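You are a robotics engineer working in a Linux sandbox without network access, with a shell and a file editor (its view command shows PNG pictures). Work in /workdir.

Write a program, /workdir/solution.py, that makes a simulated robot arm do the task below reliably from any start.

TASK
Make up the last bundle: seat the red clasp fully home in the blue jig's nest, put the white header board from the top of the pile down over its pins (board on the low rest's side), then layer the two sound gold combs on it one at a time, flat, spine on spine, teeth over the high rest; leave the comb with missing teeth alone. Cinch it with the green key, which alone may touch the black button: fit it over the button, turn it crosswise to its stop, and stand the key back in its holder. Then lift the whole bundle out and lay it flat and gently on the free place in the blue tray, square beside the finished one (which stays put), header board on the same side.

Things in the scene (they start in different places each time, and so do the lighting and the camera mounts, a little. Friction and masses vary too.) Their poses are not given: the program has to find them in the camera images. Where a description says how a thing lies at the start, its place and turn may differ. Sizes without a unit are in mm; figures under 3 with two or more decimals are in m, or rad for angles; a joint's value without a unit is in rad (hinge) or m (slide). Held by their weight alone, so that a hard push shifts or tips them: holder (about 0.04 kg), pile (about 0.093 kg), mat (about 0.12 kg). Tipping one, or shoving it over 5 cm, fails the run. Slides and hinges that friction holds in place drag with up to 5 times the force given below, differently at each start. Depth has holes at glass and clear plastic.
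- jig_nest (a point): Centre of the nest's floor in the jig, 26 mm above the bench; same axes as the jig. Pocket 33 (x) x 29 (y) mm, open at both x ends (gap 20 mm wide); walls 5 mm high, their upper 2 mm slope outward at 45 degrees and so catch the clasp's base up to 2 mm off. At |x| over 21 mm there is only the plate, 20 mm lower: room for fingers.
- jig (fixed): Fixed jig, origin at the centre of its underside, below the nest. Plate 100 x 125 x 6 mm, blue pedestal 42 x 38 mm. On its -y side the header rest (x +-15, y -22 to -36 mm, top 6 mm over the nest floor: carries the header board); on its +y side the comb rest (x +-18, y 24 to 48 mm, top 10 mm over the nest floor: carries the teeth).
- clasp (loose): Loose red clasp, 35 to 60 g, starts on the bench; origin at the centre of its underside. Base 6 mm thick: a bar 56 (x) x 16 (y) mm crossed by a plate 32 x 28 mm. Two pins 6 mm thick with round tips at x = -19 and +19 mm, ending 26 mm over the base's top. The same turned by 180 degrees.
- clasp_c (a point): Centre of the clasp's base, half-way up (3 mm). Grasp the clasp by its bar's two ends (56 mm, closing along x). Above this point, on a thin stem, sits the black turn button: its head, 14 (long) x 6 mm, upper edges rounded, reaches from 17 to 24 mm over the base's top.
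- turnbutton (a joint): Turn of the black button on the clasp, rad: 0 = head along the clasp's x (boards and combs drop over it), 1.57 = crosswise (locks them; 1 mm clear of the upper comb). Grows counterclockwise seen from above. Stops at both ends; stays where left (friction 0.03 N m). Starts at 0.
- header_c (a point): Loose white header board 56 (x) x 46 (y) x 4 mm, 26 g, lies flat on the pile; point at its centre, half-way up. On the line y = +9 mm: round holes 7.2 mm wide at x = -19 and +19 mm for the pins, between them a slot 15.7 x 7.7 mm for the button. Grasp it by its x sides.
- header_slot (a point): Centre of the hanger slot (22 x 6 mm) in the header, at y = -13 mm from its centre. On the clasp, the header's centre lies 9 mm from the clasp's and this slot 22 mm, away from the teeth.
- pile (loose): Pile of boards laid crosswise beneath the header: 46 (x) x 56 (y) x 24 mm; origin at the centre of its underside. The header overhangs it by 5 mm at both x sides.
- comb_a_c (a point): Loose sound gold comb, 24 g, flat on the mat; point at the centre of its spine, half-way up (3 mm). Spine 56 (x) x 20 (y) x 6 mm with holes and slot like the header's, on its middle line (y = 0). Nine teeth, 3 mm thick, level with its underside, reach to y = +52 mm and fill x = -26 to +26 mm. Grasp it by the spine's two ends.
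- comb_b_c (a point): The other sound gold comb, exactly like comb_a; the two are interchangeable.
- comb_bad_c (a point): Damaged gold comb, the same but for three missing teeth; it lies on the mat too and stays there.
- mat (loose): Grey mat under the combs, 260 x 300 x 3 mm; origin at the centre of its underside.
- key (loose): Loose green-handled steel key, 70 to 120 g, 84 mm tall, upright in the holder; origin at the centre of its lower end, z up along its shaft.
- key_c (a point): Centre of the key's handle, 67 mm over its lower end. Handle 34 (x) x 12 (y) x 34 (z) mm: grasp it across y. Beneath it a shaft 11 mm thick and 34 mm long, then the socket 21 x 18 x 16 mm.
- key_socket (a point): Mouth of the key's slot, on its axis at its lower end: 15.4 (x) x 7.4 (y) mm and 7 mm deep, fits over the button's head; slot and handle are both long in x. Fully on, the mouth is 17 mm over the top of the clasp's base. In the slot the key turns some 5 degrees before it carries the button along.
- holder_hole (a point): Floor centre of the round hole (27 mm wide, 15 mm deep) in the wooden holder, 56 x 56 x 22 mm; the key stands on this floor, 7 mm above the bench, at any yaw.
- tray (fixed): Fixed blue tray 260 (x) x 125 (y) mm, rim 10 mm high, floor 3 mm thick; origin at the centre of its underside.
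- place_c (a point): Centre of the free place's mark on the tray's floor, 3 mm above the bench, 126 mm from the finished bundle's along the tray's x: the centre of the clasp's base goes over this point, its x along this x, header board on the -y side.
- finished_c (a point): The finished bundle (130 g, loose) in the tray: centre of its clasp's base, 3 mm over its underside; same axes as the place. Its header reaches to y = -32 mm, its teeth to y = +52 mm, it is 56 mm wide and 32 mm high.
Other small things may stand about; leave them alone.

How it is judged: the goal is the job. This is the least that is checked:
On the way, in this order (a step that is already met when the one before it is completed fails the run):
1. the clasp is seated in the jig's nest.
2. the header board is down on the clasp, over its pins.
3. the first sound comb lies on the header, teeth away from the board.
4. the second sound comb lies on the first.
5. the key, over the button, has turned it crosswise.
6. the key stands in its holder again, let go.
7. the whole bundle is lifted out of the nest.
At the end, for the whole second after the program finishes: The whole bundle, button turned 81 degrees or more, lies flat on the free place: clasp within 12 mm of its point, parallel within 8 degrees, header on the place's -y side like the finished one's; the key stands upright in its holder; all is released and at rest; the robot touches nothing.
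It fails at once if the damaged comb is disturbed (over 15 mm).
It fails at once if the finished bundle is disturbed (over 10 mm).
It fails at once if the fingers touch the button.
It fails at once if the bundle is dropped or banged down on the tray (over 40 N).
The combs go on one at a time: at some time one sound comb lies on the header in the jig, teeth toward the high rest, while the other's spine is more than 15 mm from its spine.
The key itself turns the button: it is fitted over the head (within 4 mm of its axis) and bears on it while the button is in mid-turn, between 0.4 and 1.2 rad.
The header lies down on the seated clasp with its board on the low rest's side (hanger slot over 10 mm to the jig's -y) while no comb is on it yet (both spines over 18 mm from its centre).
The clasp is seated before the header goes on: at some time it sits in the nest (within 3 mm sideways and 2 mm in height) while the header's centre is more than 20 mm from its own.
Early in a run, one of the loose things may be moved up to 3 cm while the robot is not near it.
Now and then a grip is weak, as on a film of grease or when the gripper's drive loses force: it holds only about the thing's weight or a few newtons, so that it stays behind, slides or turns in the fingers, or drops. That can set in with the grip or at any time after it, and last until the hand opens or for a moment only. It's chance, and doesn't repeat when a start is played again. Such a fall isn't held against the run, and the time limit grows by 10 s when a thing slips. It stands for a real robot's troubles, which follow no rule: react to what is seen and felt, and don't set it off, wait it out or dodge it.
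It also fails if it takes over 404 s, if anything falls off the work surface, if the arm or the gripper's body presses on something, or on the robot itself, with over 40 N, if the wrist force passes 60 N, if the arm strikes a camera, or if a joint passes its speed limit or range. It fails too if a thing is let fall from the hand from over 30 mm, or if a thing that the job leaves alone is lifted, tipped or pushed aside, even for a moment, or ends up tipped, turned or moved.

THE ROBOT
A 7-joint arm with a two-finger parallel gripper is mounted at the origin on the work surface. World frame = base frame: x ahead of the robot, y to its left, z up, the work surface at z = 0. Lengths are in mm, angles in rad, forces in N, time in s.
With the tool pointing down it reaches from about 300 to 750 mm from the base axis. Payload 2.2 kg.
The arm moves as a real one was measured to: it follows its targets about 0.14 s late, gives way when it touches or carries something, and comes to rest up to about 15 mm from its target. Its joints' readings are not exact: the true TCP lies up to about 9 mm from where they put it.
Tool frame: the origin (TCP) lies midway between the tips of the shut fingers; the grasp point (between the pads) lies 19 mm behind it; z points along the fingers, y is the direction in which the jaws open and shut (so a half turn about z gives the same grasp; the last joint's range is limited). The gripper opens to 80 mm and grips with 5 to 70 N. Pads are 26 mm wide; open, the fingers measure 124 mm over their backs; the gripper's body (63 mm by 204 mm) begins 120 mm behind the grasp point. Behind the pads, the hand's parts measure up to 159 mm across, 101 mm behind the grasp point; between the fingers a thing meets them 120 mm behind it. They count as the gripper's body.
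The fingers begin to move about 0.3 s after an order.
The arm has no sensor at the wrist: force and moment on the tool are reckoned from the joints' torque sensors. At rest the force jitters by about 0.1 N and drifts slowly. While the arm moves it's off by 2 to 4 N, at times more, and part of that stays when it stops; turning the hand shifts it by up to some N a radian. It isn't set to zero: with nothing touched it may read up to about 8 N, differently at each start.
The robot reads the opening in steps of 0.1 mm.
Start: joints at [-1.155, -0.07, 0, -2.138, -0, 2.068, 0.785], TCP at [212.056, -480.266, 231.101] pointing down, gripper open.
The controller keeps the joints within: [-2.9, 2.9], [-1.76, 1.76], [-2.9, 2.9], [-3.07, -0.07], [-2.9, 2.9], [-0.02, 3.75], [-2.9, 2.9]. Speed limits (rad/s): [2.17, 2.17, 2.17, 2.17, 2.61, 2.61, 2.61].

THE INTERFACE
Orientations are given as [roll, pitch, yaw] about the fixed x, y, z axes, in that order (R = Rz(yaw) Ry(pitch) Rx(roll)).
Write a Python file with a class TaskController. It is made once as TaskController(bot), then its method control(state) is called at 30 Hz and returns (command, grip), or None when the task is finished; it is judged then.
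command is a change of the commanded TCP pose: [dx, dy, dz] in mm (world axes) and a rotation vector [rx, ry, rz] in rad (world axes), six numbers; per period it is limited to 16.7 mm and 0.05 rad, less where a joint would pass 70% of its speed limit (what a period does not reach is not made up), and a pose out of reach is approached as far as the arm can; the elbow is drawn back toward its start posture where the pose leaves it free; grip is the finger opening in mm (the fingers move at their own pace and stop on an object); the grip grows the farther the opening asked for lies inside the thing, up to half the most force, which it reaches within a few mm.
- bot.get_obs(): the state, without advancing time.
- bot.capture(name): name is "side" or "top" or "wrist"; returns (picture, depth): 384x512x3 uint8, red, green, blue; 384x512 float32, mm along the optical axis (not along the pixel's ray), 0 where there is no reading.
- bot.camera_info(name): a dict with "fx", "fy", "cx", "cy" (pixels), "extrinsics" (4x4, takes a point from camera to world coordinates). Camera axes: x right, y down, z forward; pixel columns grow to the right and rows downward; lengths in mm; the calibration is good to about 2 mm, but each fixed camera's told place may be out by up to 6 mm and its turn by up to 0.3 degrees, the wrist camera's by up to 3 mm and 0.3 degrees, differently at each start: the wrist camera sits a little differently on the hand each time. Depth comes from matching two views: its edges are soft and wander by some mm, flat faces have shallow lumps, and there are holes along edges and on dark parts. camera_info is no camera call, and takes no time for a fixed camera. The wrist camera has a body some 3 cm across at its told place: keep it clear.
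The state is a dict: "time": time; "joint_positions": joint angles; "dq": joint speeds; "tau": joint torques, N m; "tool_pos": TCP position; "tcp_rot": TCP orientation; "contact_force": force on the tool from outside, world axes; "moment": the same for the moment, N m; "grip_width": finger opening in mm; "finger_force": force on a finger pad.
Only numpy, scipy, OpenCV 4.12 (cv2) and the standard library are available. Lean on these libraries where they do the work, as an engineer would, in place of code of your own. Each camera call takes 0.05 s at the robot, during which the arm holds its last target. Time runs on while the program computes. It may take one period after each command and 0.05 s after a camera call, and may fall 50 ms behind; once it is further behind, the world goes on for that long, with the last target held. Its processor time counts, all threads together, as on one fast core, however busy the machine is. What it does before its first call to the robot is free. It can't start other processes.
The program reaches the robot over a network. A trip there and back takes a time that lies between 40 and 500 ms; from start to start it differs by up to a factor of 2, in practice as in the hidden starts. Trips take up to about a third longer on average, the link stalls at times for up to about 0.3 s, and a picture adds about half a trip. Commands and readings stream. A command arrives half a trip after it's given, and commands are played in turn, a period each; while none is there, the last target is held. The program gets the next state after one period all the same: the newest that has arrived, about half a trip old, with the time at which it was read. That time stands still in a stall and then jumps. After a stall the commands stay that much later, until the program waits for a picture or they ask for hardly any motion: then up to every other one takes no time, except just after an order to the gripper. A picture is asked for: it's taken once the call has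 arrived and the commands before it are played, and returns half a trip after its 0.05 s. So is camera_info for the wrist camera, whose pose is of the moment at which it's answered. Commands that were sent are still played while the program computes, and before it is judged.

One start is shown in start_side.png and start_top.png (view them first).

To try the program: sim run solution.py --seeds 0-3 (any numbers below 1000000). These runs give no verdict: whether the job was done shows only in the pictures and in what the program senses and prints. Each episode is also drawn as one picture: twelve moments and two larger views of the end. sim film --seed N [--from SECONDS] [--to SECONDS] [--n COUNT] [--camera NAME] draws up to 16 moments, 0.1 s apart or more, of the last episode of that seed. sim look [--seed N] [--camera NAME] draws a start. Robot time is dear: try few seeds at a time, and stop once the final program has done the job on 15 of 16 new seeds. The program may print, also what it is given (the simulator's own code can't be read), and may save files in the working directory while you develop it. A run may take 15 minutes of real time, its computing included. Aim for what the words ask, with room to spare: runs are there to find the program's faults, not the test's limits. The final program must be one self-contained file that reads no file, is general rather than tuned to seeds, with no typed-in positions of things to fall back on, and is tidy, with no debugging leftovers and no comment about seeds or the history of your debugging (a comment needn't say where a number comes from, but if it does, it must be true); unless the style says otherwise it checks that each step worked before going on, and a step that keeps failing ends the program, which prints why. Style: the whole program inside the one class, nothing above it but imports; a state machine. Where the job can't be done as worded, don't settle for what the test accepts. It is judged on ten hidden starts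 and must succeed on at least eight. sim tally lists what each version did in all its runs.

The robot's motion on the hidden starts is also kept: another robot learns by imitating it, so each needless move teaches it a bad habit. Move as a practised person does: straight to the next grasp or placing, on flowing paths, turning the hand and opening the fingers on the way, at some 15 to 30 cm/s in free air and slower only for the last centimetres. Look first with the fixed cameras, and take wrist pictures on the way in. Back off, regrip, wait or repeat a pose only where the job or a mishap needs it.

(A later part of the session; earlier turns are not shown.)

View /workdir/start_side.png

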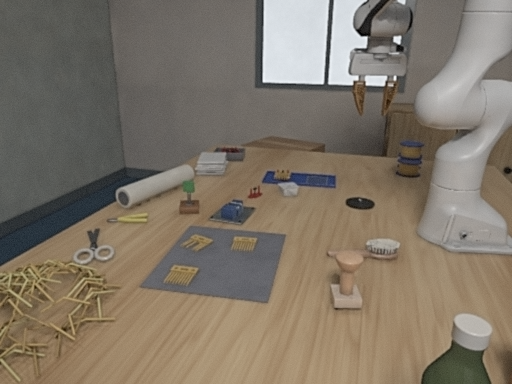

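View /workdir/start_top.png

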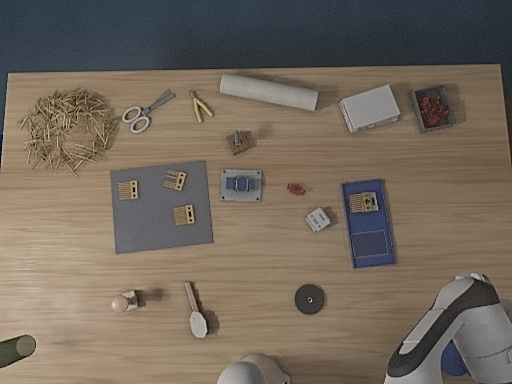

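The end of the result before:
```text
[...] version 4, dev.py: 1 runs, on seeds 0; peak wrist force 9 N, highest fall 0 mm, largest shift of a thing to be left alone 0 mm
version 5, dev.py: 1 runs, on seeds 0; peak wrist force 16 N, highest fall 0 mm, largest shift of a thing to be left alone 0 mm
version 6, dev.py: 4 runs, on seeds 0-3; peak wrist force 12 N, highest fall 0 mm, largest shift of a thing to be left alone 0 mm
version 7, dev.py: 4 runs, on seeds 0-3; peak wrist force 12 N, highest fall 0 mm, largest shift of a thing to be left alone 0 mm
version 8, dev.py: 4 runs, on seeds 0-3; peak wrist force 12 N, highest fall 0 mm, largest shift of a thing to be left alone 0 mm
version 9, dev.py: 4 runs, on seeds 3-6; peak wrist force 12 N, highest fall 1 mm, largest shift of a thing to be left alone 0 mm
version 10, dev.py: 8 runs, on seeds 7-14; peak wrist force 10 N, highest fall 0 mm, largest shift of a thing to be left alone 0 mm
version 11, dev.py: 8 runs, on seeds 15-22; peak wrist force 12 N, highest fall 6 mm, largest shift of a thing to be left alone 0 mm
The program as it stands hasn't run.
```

```bash
cd /workdir && cat > bt3.py <<'E'
from vt2 import *
import glob
out=[];ims=[]
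for n in sorted(int(f[5:-3]) for f in glob.glob('d/run*.pk')):
    D=load(n);seen={}
    for f in D['F']:
        if f[1]=='bundle' and f[6]=='approach' and f[4]>seen.get(f[0],[.6]*5)[4]:seen[f[0]]=f
    for f in list(seen.values())[:2]:
        out.append((n,D['V'][f[0]],f[3]))
        v=C.make_view(*D['V'][f[0]])
        g=np.mgrid[-14:14:.1,-14:14:.1,29:30].transpose(3,2,1,0)[0]
        im=C.sample(D['V'][f[0]][0].astype(np.float32),C.project(v,C.apply(f[3],g))[0],cv2.INTER_CUBIC)
        im=np.uint8(np.clip(np.sqrt(abs(im)/255)*280,0,255))[...,::-1].copy();cv2.putText(im,'%d %d'%(n,np.degrees(C.button_turn(v,f[3]))),(5,20),0,.7,(0,0,255),2);ims.append(im)
        print(n,np.round(C.apply(np.linalg.inv(f[3]),v.camera[:3,3])))
pickle.dump(out,open('d/buttons.pk','wb'))
grid(ims,6,'pics/a.png')
E
python3 bt3.py
```

View /workdir/pics/a.png

```text
0 [ -4.  80. 236.]
1 [ -3.  79. 236.]
2 [ -4.  79. 238.]
3 [ -4.  77. 242.]
3 [ -2.  77. 239.]
4 [ -8.  74. 260.]
5 [ -6.  74. 243.]
6 [-12.  77. 241.]
6 [ -6.  77. 240.]
7 [ -6.  77. 241.]
9 [ -6.  77. 241.]
9 [ -8.  77. 261.]
10 [ -3.  80. 244.]
10 [ -5.  80. 262.]
11 [ -5.  80. 242.]
13 [ -5.  77. 240.]
14 [ -6.  78. 242.]
15 [ -3.  78. 240.]
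16 [ -5.  79. 240.]
17 [ -3.  75. 241.]
18 [ -5.  80. 240.]
19 [ -3.  78. 242.]
20 [ -5.  77. 241.]
21 [ -5.  76. 240.]
22 [ -3.  79. 244.]
```

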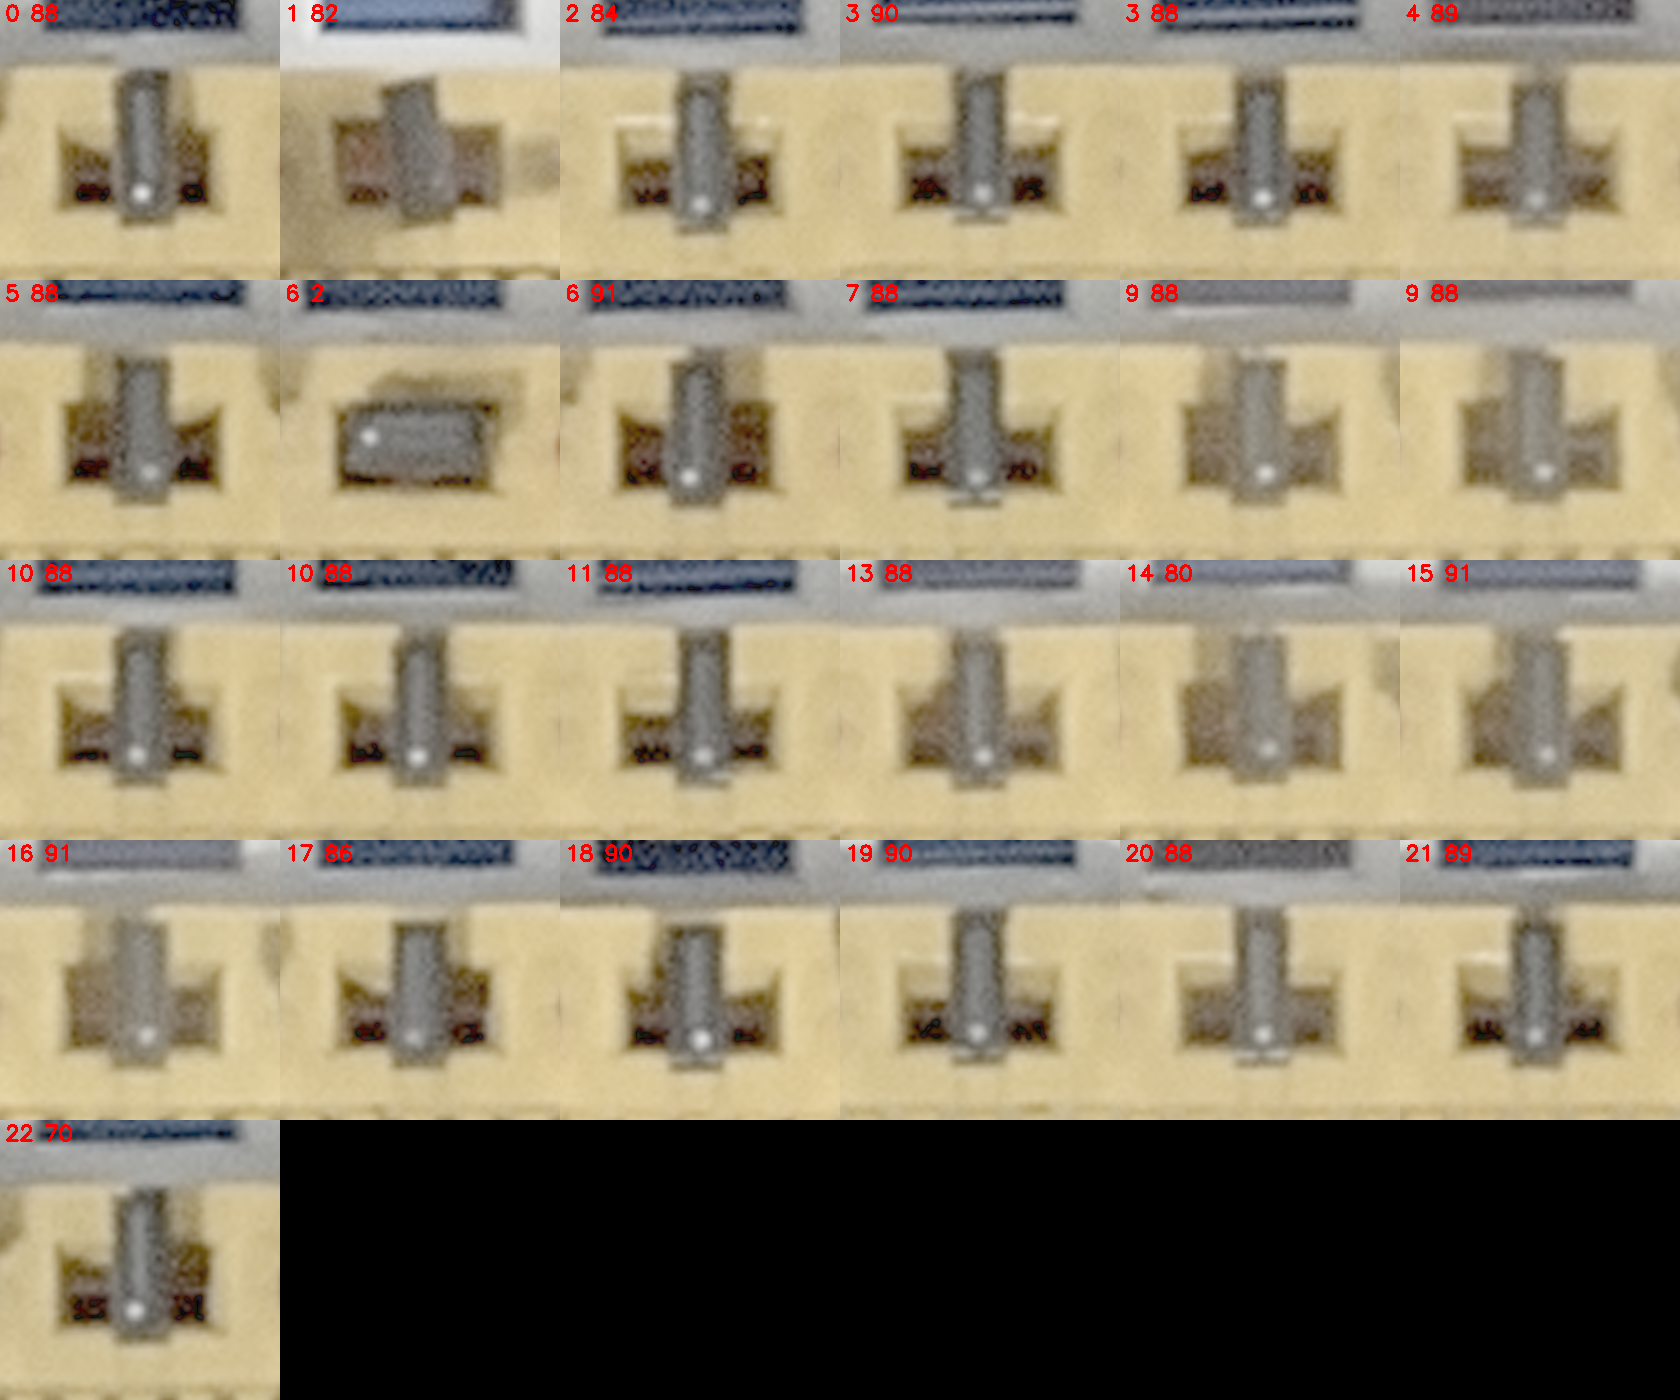

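```bash
cd /workdir && cat > bt4.py <<'E'
from vt2 import *
B=pickle.load(open('d/buttons.pk','rb'));ims=[]
def turn(view,bundle,show=None):
    ground=np.mgrid[-9:9.1:.25,-11:11.1:.25,22:23].transpose(3,1,2,0)[0][...,[1,0,2]]
    pix=C.project(view,C.apply(bundle,ground))[0]
    t=C.sample(view.tones,pix);gold=t[...,1]+t[...,2]
    gold=np.clip(gold/np.percentile(gold,70),0,.8)
    eye=C.apply(np.linalg.inv(bundle),view.camera[:3,3])
    head=np.array([(x,y,z) for z,l,w in((23,7,3),(28.5,7,3),(30,5.5,1.5)) for x in(-l,l) for y in(-w,w)])
    def like(a):
        p=C.apply(C.pose([0,0,0],a),head);p=eye+(p-eye)*((22-eye[2])/(p[:,2:]-eye[2]))
        m=np.full(gold.shape,255,np.uint8);cv2.fillConvexPoly(m,cv2.convexHull(np.int32((p[:,:2]+[11,9])*4*16)),0,cv2.LINE_AA,4)
        return cv2.matchTemplate(np.float32(gold),np.float32(m[3:-3,6:-6]),cv2.TM_CCOEFF_NORMED).max()
    A=np.arange(-8,99);s=np.array([like(a) for a in np.radians(A)])
    return A[s.argmax()],s.max(),s[98],gold
for n,V,T in B:
    v=C.make_view(*V);a,s,s90,g=turn(v,T);print(n,a,round(s,3),round(s90,3))
    im=cv2.cvtColor(cv2.resize(np.uint8(g*255),(280,280)),cv2.COLOR_GRAY2BGR);cv2.putText(im,'%d %d'%(n,a),(5,20),0,.7,(0,0,255),2);ims.append(im)
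grid(ims,6,'pics/a.png')
E
python3 bt4.py
```

View /workdir/pics/a.png

```text
0 91 0.789 0.783
1 84 0.772 0.756
2 88 0.833 0.827
3 93 0.803 0.794
3 91 0.787 0.784
4 93 0.791 0.79
5 88 0.794 0.79
6 3 0.794 0.344
6 92 0.825 0.816
7 92 0.811 0.802
9 88 0.79 0.784
9 87 0.799 0.793
10 89 0.789 0.785
10 92 0.787 0.783
11 92 0.8 0.792
13 92 0.819 0.811
14 87 0.82 0.813
15 89 0.84 0.835
16 88 0.829 0.824
17 92 0.801 0.796
18 91 0.821 0.815
19 92 0.801 0.795
20 88 0.822 0.815
21 88 0.776 0.772
22 93 0.826 0.818
```

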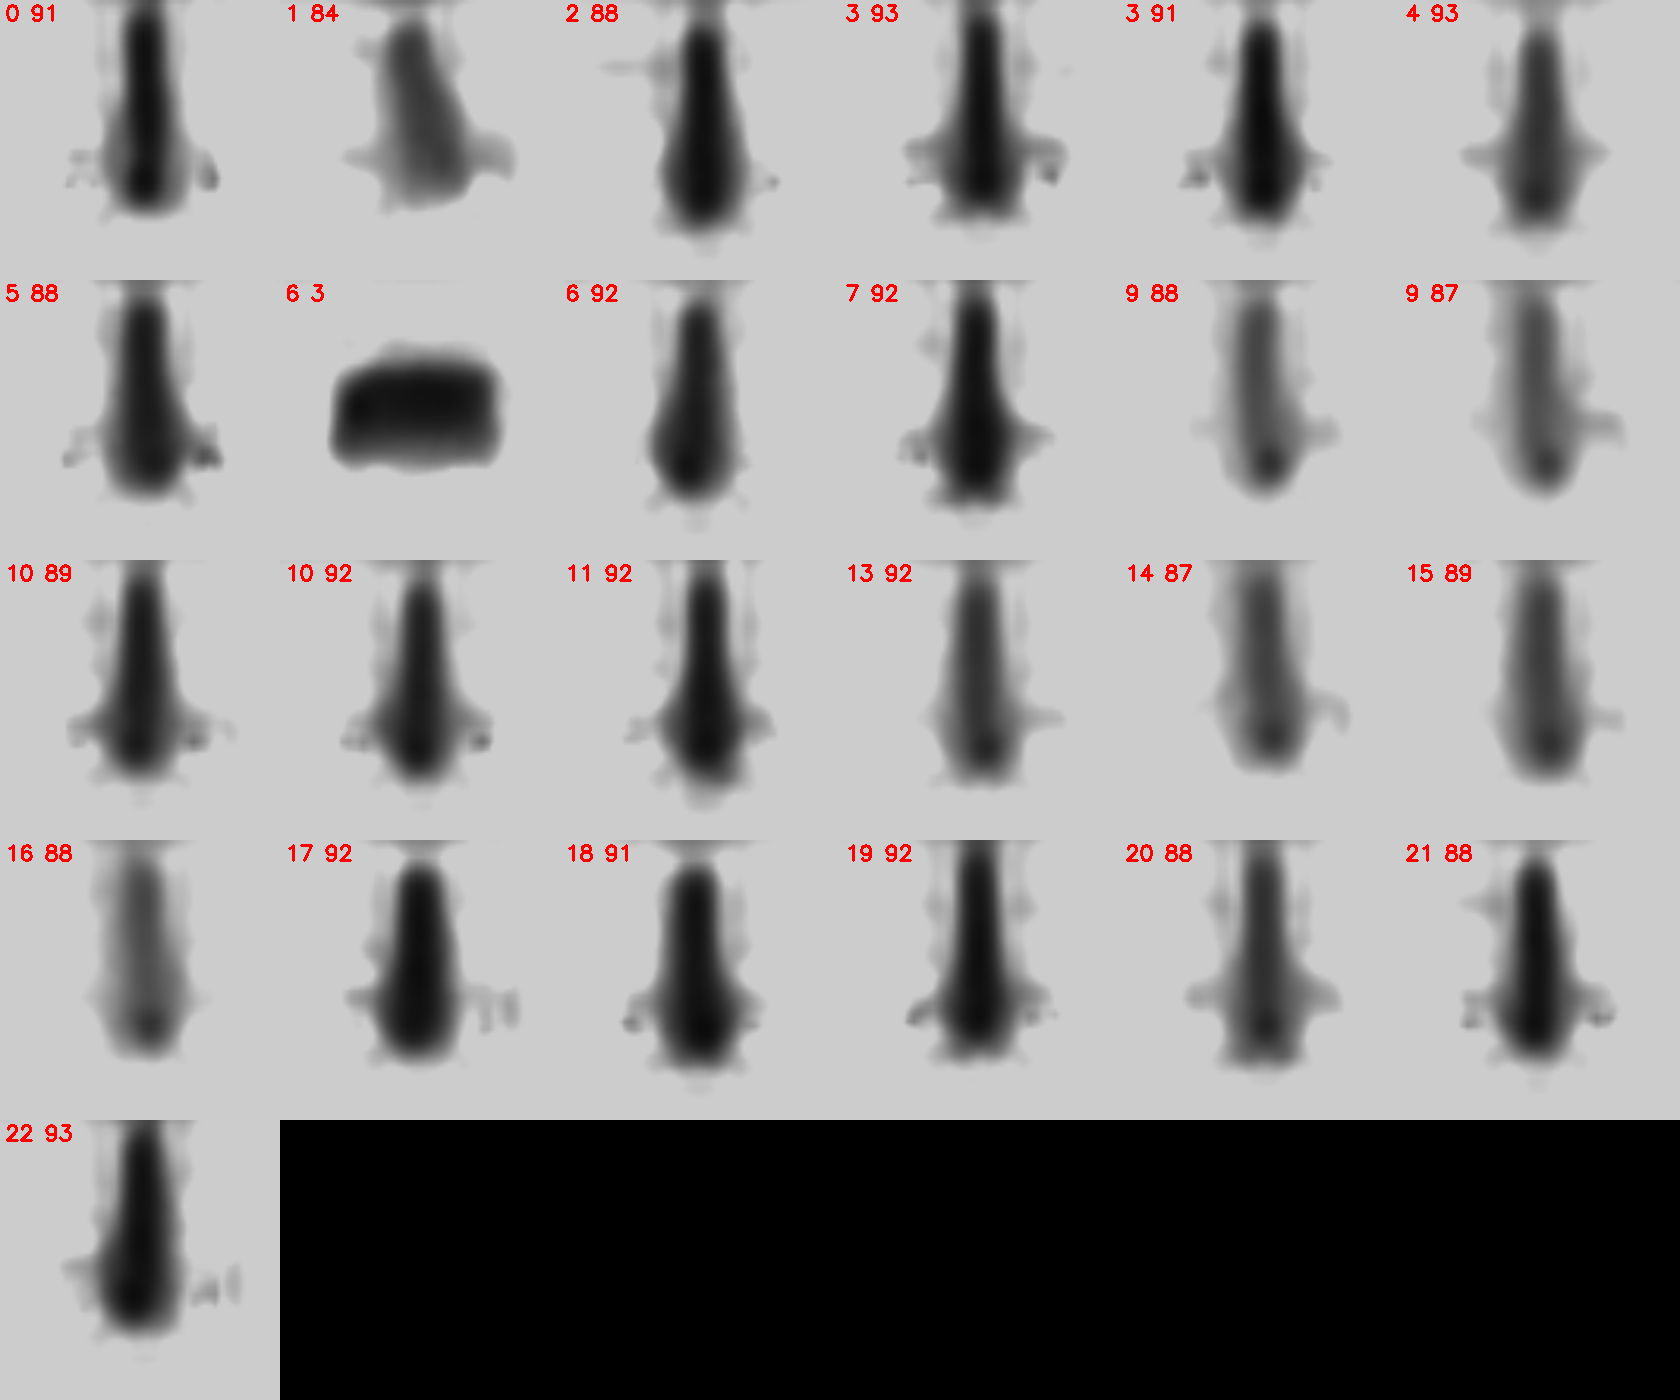

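```bash
cd /workdir && python3 - <<'E'
from ed import *
s=open('src/10_states.py').read()
i=s.index('    def button_turn');s=s[:i];open('src/10_states.py','w').write(s)
open('src/30_vision.py','a').write('''
    def button_turn(self, view, bundle):
        """The button's angle: that of the colourless bar on the gold spine. Shadows hardly alter the colours."""
        level = np.mgrid[-11:11.1:0.25, -8:8.1:0.25, 27:28][..., 0].T
        colour = self.sample(view.tones, self.project(view, self.apply(bundle, level))[0])[..., 1:].sum(2)
        colour = np.float32(np.clip(colour / np.percentile(colour, 70), 0, 0.8))

        def likeness(angle):
            outside = (abs(self.apply(self.pose([0, 0, 0], -angle), level[3:-3, 6:-6])[..., :2]) - [7.5, 3]).max(2)
            return cv2.matchTemplate(colour, np.float32(np.clip(outside, -0.5, 0.5)), cv2.TM_CCOEFF_NORMED).max()

        return max(np.radians(np.arange(-8, 99)), key=likeness)
''')
rep('''            print("button", np.degrees(self.button))
''','')
rep("np.radians(82)","np.radians(82.5)")
E
tail -25 src/30_vision.py | head -14; cat > bt5.py <<'E'
from vt2 import *
import time
B=pickle.load(open('d/buttons.pk','rb'));t=time.time()
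print([(n,round(np.degrees(C.button_turn(C.make_view(*V),T)))) for n,V,T in B],(time.time()-t)/len(B))
E
python3 bt5.py; python3 bt2.py
cat > mk.py <<'E'
from vt2 import *
ims=[]
for n in sys.argv[1:]:
    D=load(n);m=[f for f in D['F'] if f[1]=='mark']
    if not m: continue
    f=m[-1];v=C.make_view(*D['V'][f[0]]);im=overlay(v,[(f[1],f[3])],190,560,(256,192));cv2.putText(im,'%s %.2f'%(n,f[4]),(5,25),0,.8,(0,0,255),2);ims.append(im)
    v=C.make_view(*D['V'][-1]);ims.append(overlay(v,[(f[1],f[3])],190,560,(256,192)))
grid(ims,4,'pics/a.png')
E
python3 mk.py 15 16 17 18 19 20
```

View /workdir/pics/a.png

```text
        """Pose of the free place's mark, turned like the finished bundle, and that bundle's correlation."""
        mark, _ = self.match(view, "tray", near, 85, yaws)
        finished, score = self.match(view, "bundle", self.apply(mark, [self.PLACE_PITCH, 0, 0]), 22,
                                     self.yaw_of(mark) + np.array([0, np.pi]))
        return mark @ self.pose([0, 0, 0], np.pi * (finished[:3, 0] @ mark[:3, 0] < 0)), score

    def teeth_shares(self, view, T):
        """How gold each tooth's place looks, compared with the spine."""
        def yellowness(points):
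            return self.sample(view.tones, self.project(view, self.apply(T, points))[0])[..., 2]

        teeth = yellowness([[(x, y, 3) for y in range(22, 44, 3)] for x in self.TEETH]).mean(1)
        return teeth / yellowness([(x, y, 6) for x in self.TEETH for y in (-6, 7)]).mean()

[(0, 89), (1, 80), (2, 86), (3, 92), (3, 91), (4, 87), (5, 86), (6, -4), (6, 92), (7, 92), (9, 85), (9, 83), (10, 88), (10, 89), (11, 87), (13, 89), (14, 85), (15, 88), (16, 85), (17, 91), (18, 89), (19, 92), (20, 86), (21, 86), (22, 93)] 0.06630451202392579
0 [89, 87, 84] [ 0.59 -1.6  -0.47  0.02] [120.35 -10.37   0.53  -0.89] 0.9
1 [80]
2 [86, 88, 26] [-5.51 -1.   -0.8   0.06] [121.08 -10.24  -0.49  -1.14] 0.85
3 [92, 91, 91] [  9.49 -11.15  44.96   1.22] [125.97 -14.28  -0.32   0.21] 0.79
4 [87, 87, 93, 88] [ 0.27 -3.09 -1.17 -0.14] [121.81 -10.98  -0.92  -0.5 ] 0.67
5 [86, 87, 86] [ 0.52 -6.54 -0.2  -0.06] [-125.54  -14.75   -0.57    0.18] 0.79
6 [-4, 92, 91, 92] [-0.08 -2.28 -0.83  0.42] [120.86 -10.81  -0.57  -1.04] 0.83
7 [92, 93] [  0.88 -10.1    0.79  -0.1 ] [125.78 -15.75   0.16  -3.15] 0.53
8 []
9 [85, 83, 91, 89] [-0.9  -2.77 -1.    0.99] [-122.35  -10.63   -1.3    -0.03] 0.65
10 [88, 89, 89]
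11 [87, 91, 88] [ 0.39 -2.59 -0.39  0.1 ] [-121.47  -10.53   -0.55   -0.14] 0.75
12 []
13 [89, 89, 86] [  0.28 -10.1    0.42   0.12] [126.1  -15.04  -0.35  -2.78] 0.68
14 [85, 87] [ 9.98 -6.2  45.84  0.85] [129.34 -14.73  -0.31   0.8 ] 0.86
15 [88, 89, 87] [-0.93 -9.99 -0.58  0.58] [-121.83  -12.94   -1.49    0.24] 0.4
16 [85, 88, 86] [ 0.51 -9.68  0.81  0.1 ] [-119.71  -12.89   -0.33    2.18] 0.33
17 [91, 91, 89] [ 0.39 -2.61 -0.44  0.01] [-125.92  -11.3    -1.26    0.08] 0.72
18 [89, 91, 89] [-0.81 -2.15 -0.05  0.23] [120.5  -10.3    0.12  -0.44] 0.83
19 [92, 92, 92] [-0.26 -1.9  -0.72 -0.15] [125.61 -10.67  -0.8    0.23] 0.92
20 [86, 92, 87] [ 0.54 -1.78 -0.47  0.3 ] [120.97 -10.88  -0.36  -0.74] 0.93
21 [86, 93, 95] [-0.52 -1.77 -0.23 -0.13] [-121.37  -10.61   -0.65   -0.3 ] 0.79
22 [93]
```

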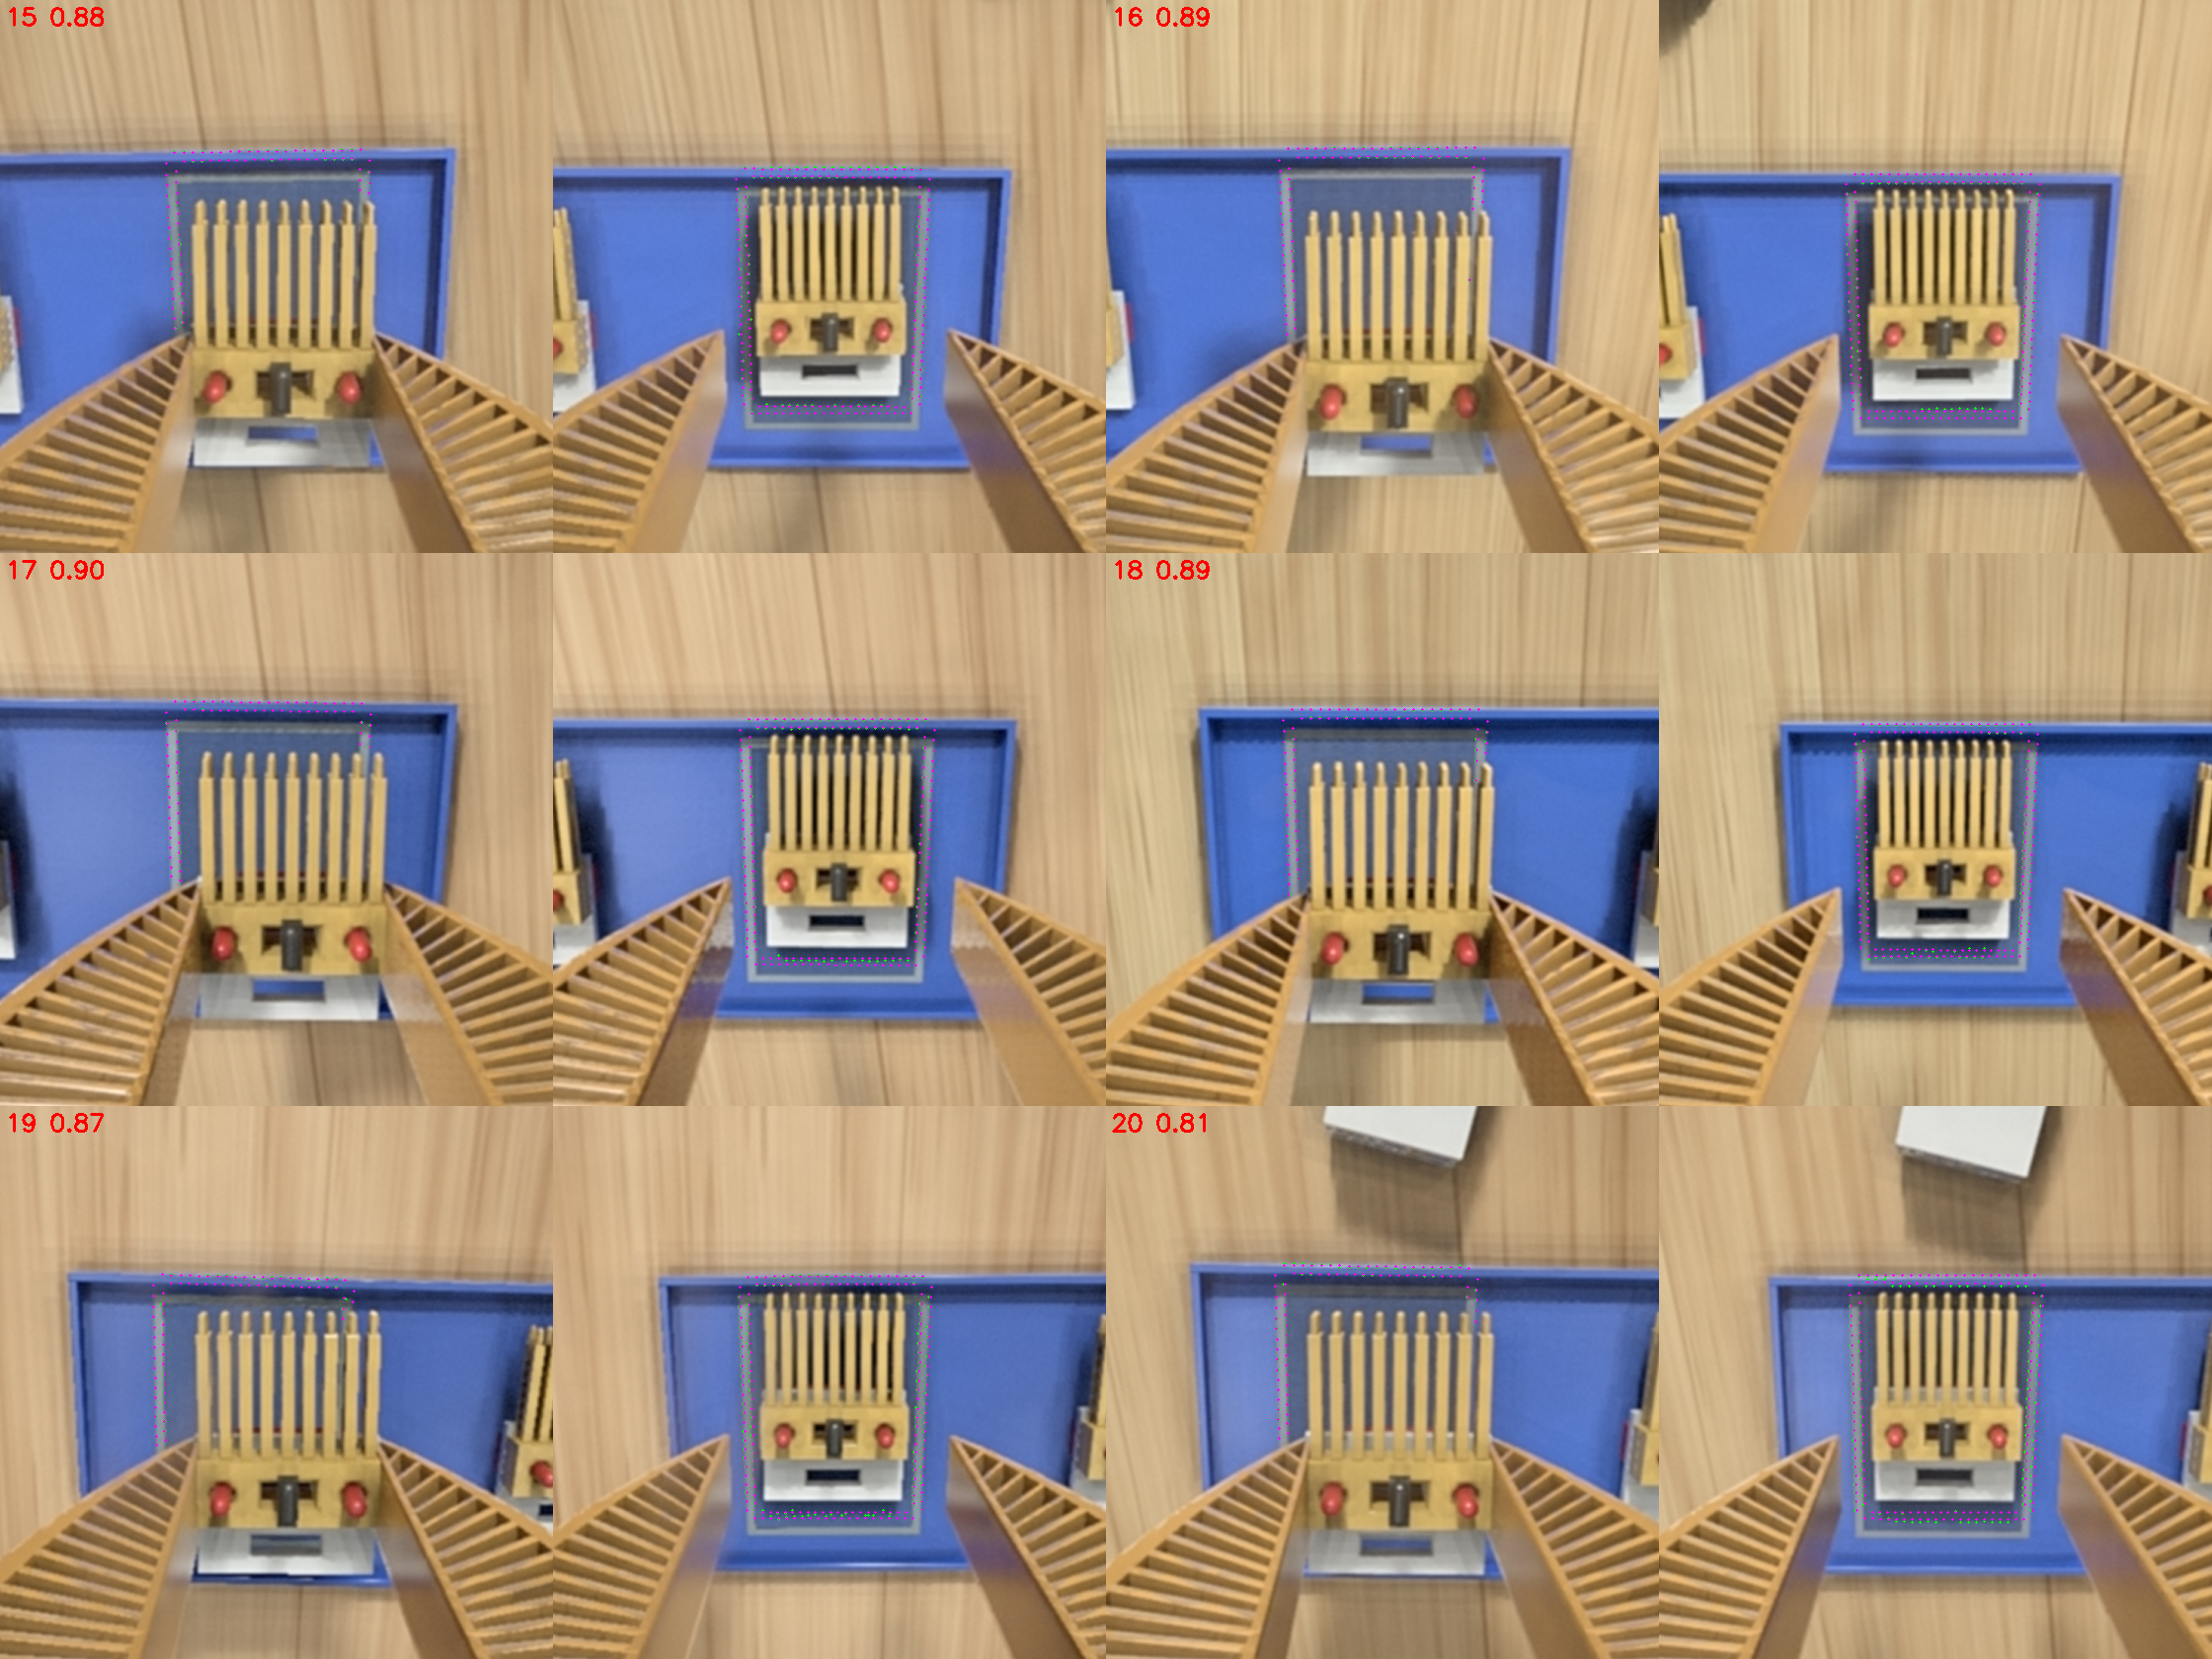

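```bash
cd /workdir && cat > bt6.py <<'E'
from vt2 import *
B=pickle.load(open('d/buttons.pk','rb'));self=C
def bt(view,bundle,lo,hi,L):
        level = np.mgrid[-11:11.1:0.25, -8:8.1:0.25, 27:28][..., 0].T
        colour = self.sample(view.tones, self.project(view, self.apply(bundle, level))[0])[..., 1:].sum(2)
        colour = np.float32(np.clip(colour / np.percentile(colour, 70), lo, hi))
        def likeness(angle):
            outside = (abs(self.apply(self.pose([0, 0, 0], -angle), level[3:-3, 6:-6])[..., :2]) - [L, 3]).max(2)
            return cv2.matchTemplate(colour, np.float32(np.clip(outside, -0.5, 0.5)), cv2.TM_CCOEFF_NORMED).max()
        return round(np.degrees(max(np.radians(np.arange(-8, 99)), key=likeness)))
for p in [(.4,.8,7.5),(.55,.8,7.5),(.6,.9,7.5),(.7,.9,7.5),(.7,.8,7.5),(.55,.8,9),(.4,.65,7.5)]:
    print(p,[bt(C.make_view(*V),T,*p) for n,V,T in B])
E
python3 bt6.py
cat > mk2.py <<'E'
from vt2 import *
ims=[]
for n in sys.argv[1:]:
    D=load(n);f=max([f for f in D['F'] if f[0]==len(D['V'])-1 and f[1]=='bundle'],key=lambda f:f[4]);v=C.make_view(*D['V'][-1])
    F=max((C.fit(v,'bundle',f[3]@C.pose([x,y,0]),slack=3) for x in(-126,126) for y in (-14,-10,-6,-2)),key=lambda x:x[1]);print(n,ps(np.linalg.inv(f[3])@F[0]),F[1])
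    for z in (0,7,22):
        g=np.mgrid[-160:160:.4,80:-80:-.4,z:z+1][...,0].T
        im=C.sample(D['V'][-1][0],C.project(v,C.apply(f[3],g))[0],cv2.INTER_CUBIC)[...,::-1].copy()
        for y in range(-70,71,10):
            for x in range(-150,151,10):cv2.circle(im,(int((x+160)/.4),int((80-y)/.4)),1,(0,0,255) if x%50==0 or y%50==0 else (255,255,255),-1)
        ims.append(im)
cv2.imwrite('pics/a.png',np.vstack([np.hstack(ims[i:i+3]) for i in range(0,len(ims),3)]))
E
python3 mk2.py 18 19 20 4
```

View /workdir/pics/a.png

```text
(0.4, 0.8, 7.5) [89, 80, 85, 93, 91, 87, 86, -5, 92, 92, 85, 83, 88, 89, 87, 89, 85, 88, 85, 91, 89, 92, 86, 86, 93]
(0.55, 0.8, 7.5) [89, 82, 85, 92, 92, 87, 86, -5, 92, 89, 85, 83, 88, 88, 86, 89, 85, 88, 85, 91, 89, 92, 87, 86, 93]
(0.6, 0.9, 7.5) [89, 86, 85, 93, 93, 87, 85, -6, 92, 89, 84, 83, 87, 87, 84, 91, 85, 87, 86, 89, 91, 93, 86, 85, 93]
(0.7, 0.9, 7.5) [89, 89, 84, 93, 94, 87, 84, -7, 93, 92, 85, 83, 87, 86, 84, 91, 85, 87, 85, 89, 93, 93, 86, 85, 95]
(0.7, 0.8, 7.5) [89, 86, 85, 93, 93, 87, 85, -6, 93, 89, 85, 83, 88, 87, 85, 89, 85, 87, 86, 91, 91, 93, 86, 87, 93]
(0.55, 0.8, 9) [89, 82, 86, 92, 91, 87, 87, -6, 91, 92, 85, 83, 88, 88, 87, 89, 85, 88, 86, 91, 89, 92, 87, 87, 93]
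(0.4, 0.65, 7.5) [89, 78, 86, 89, 91, 94, 86, -4, 92, 92, 84, 85, 91, 89, 96, 89, 86, 88, 87, 91, 86, 88, 93, 88, 93]
18 [125.79  -8.64   0.13  -0.04   0.03   0.47] 0.9111111111111111
19 [125.88  -8.22  -0.08  -0.02   0.03   0.64] 0.8974358974358975
20 [124.86  -9.51  -0.05  -0.03   0.03   0.16] 0.9402985074626866
4 [125.83  -7.47  -0.19  -0.02   0.03   0.18] 0.6458333333333334
```

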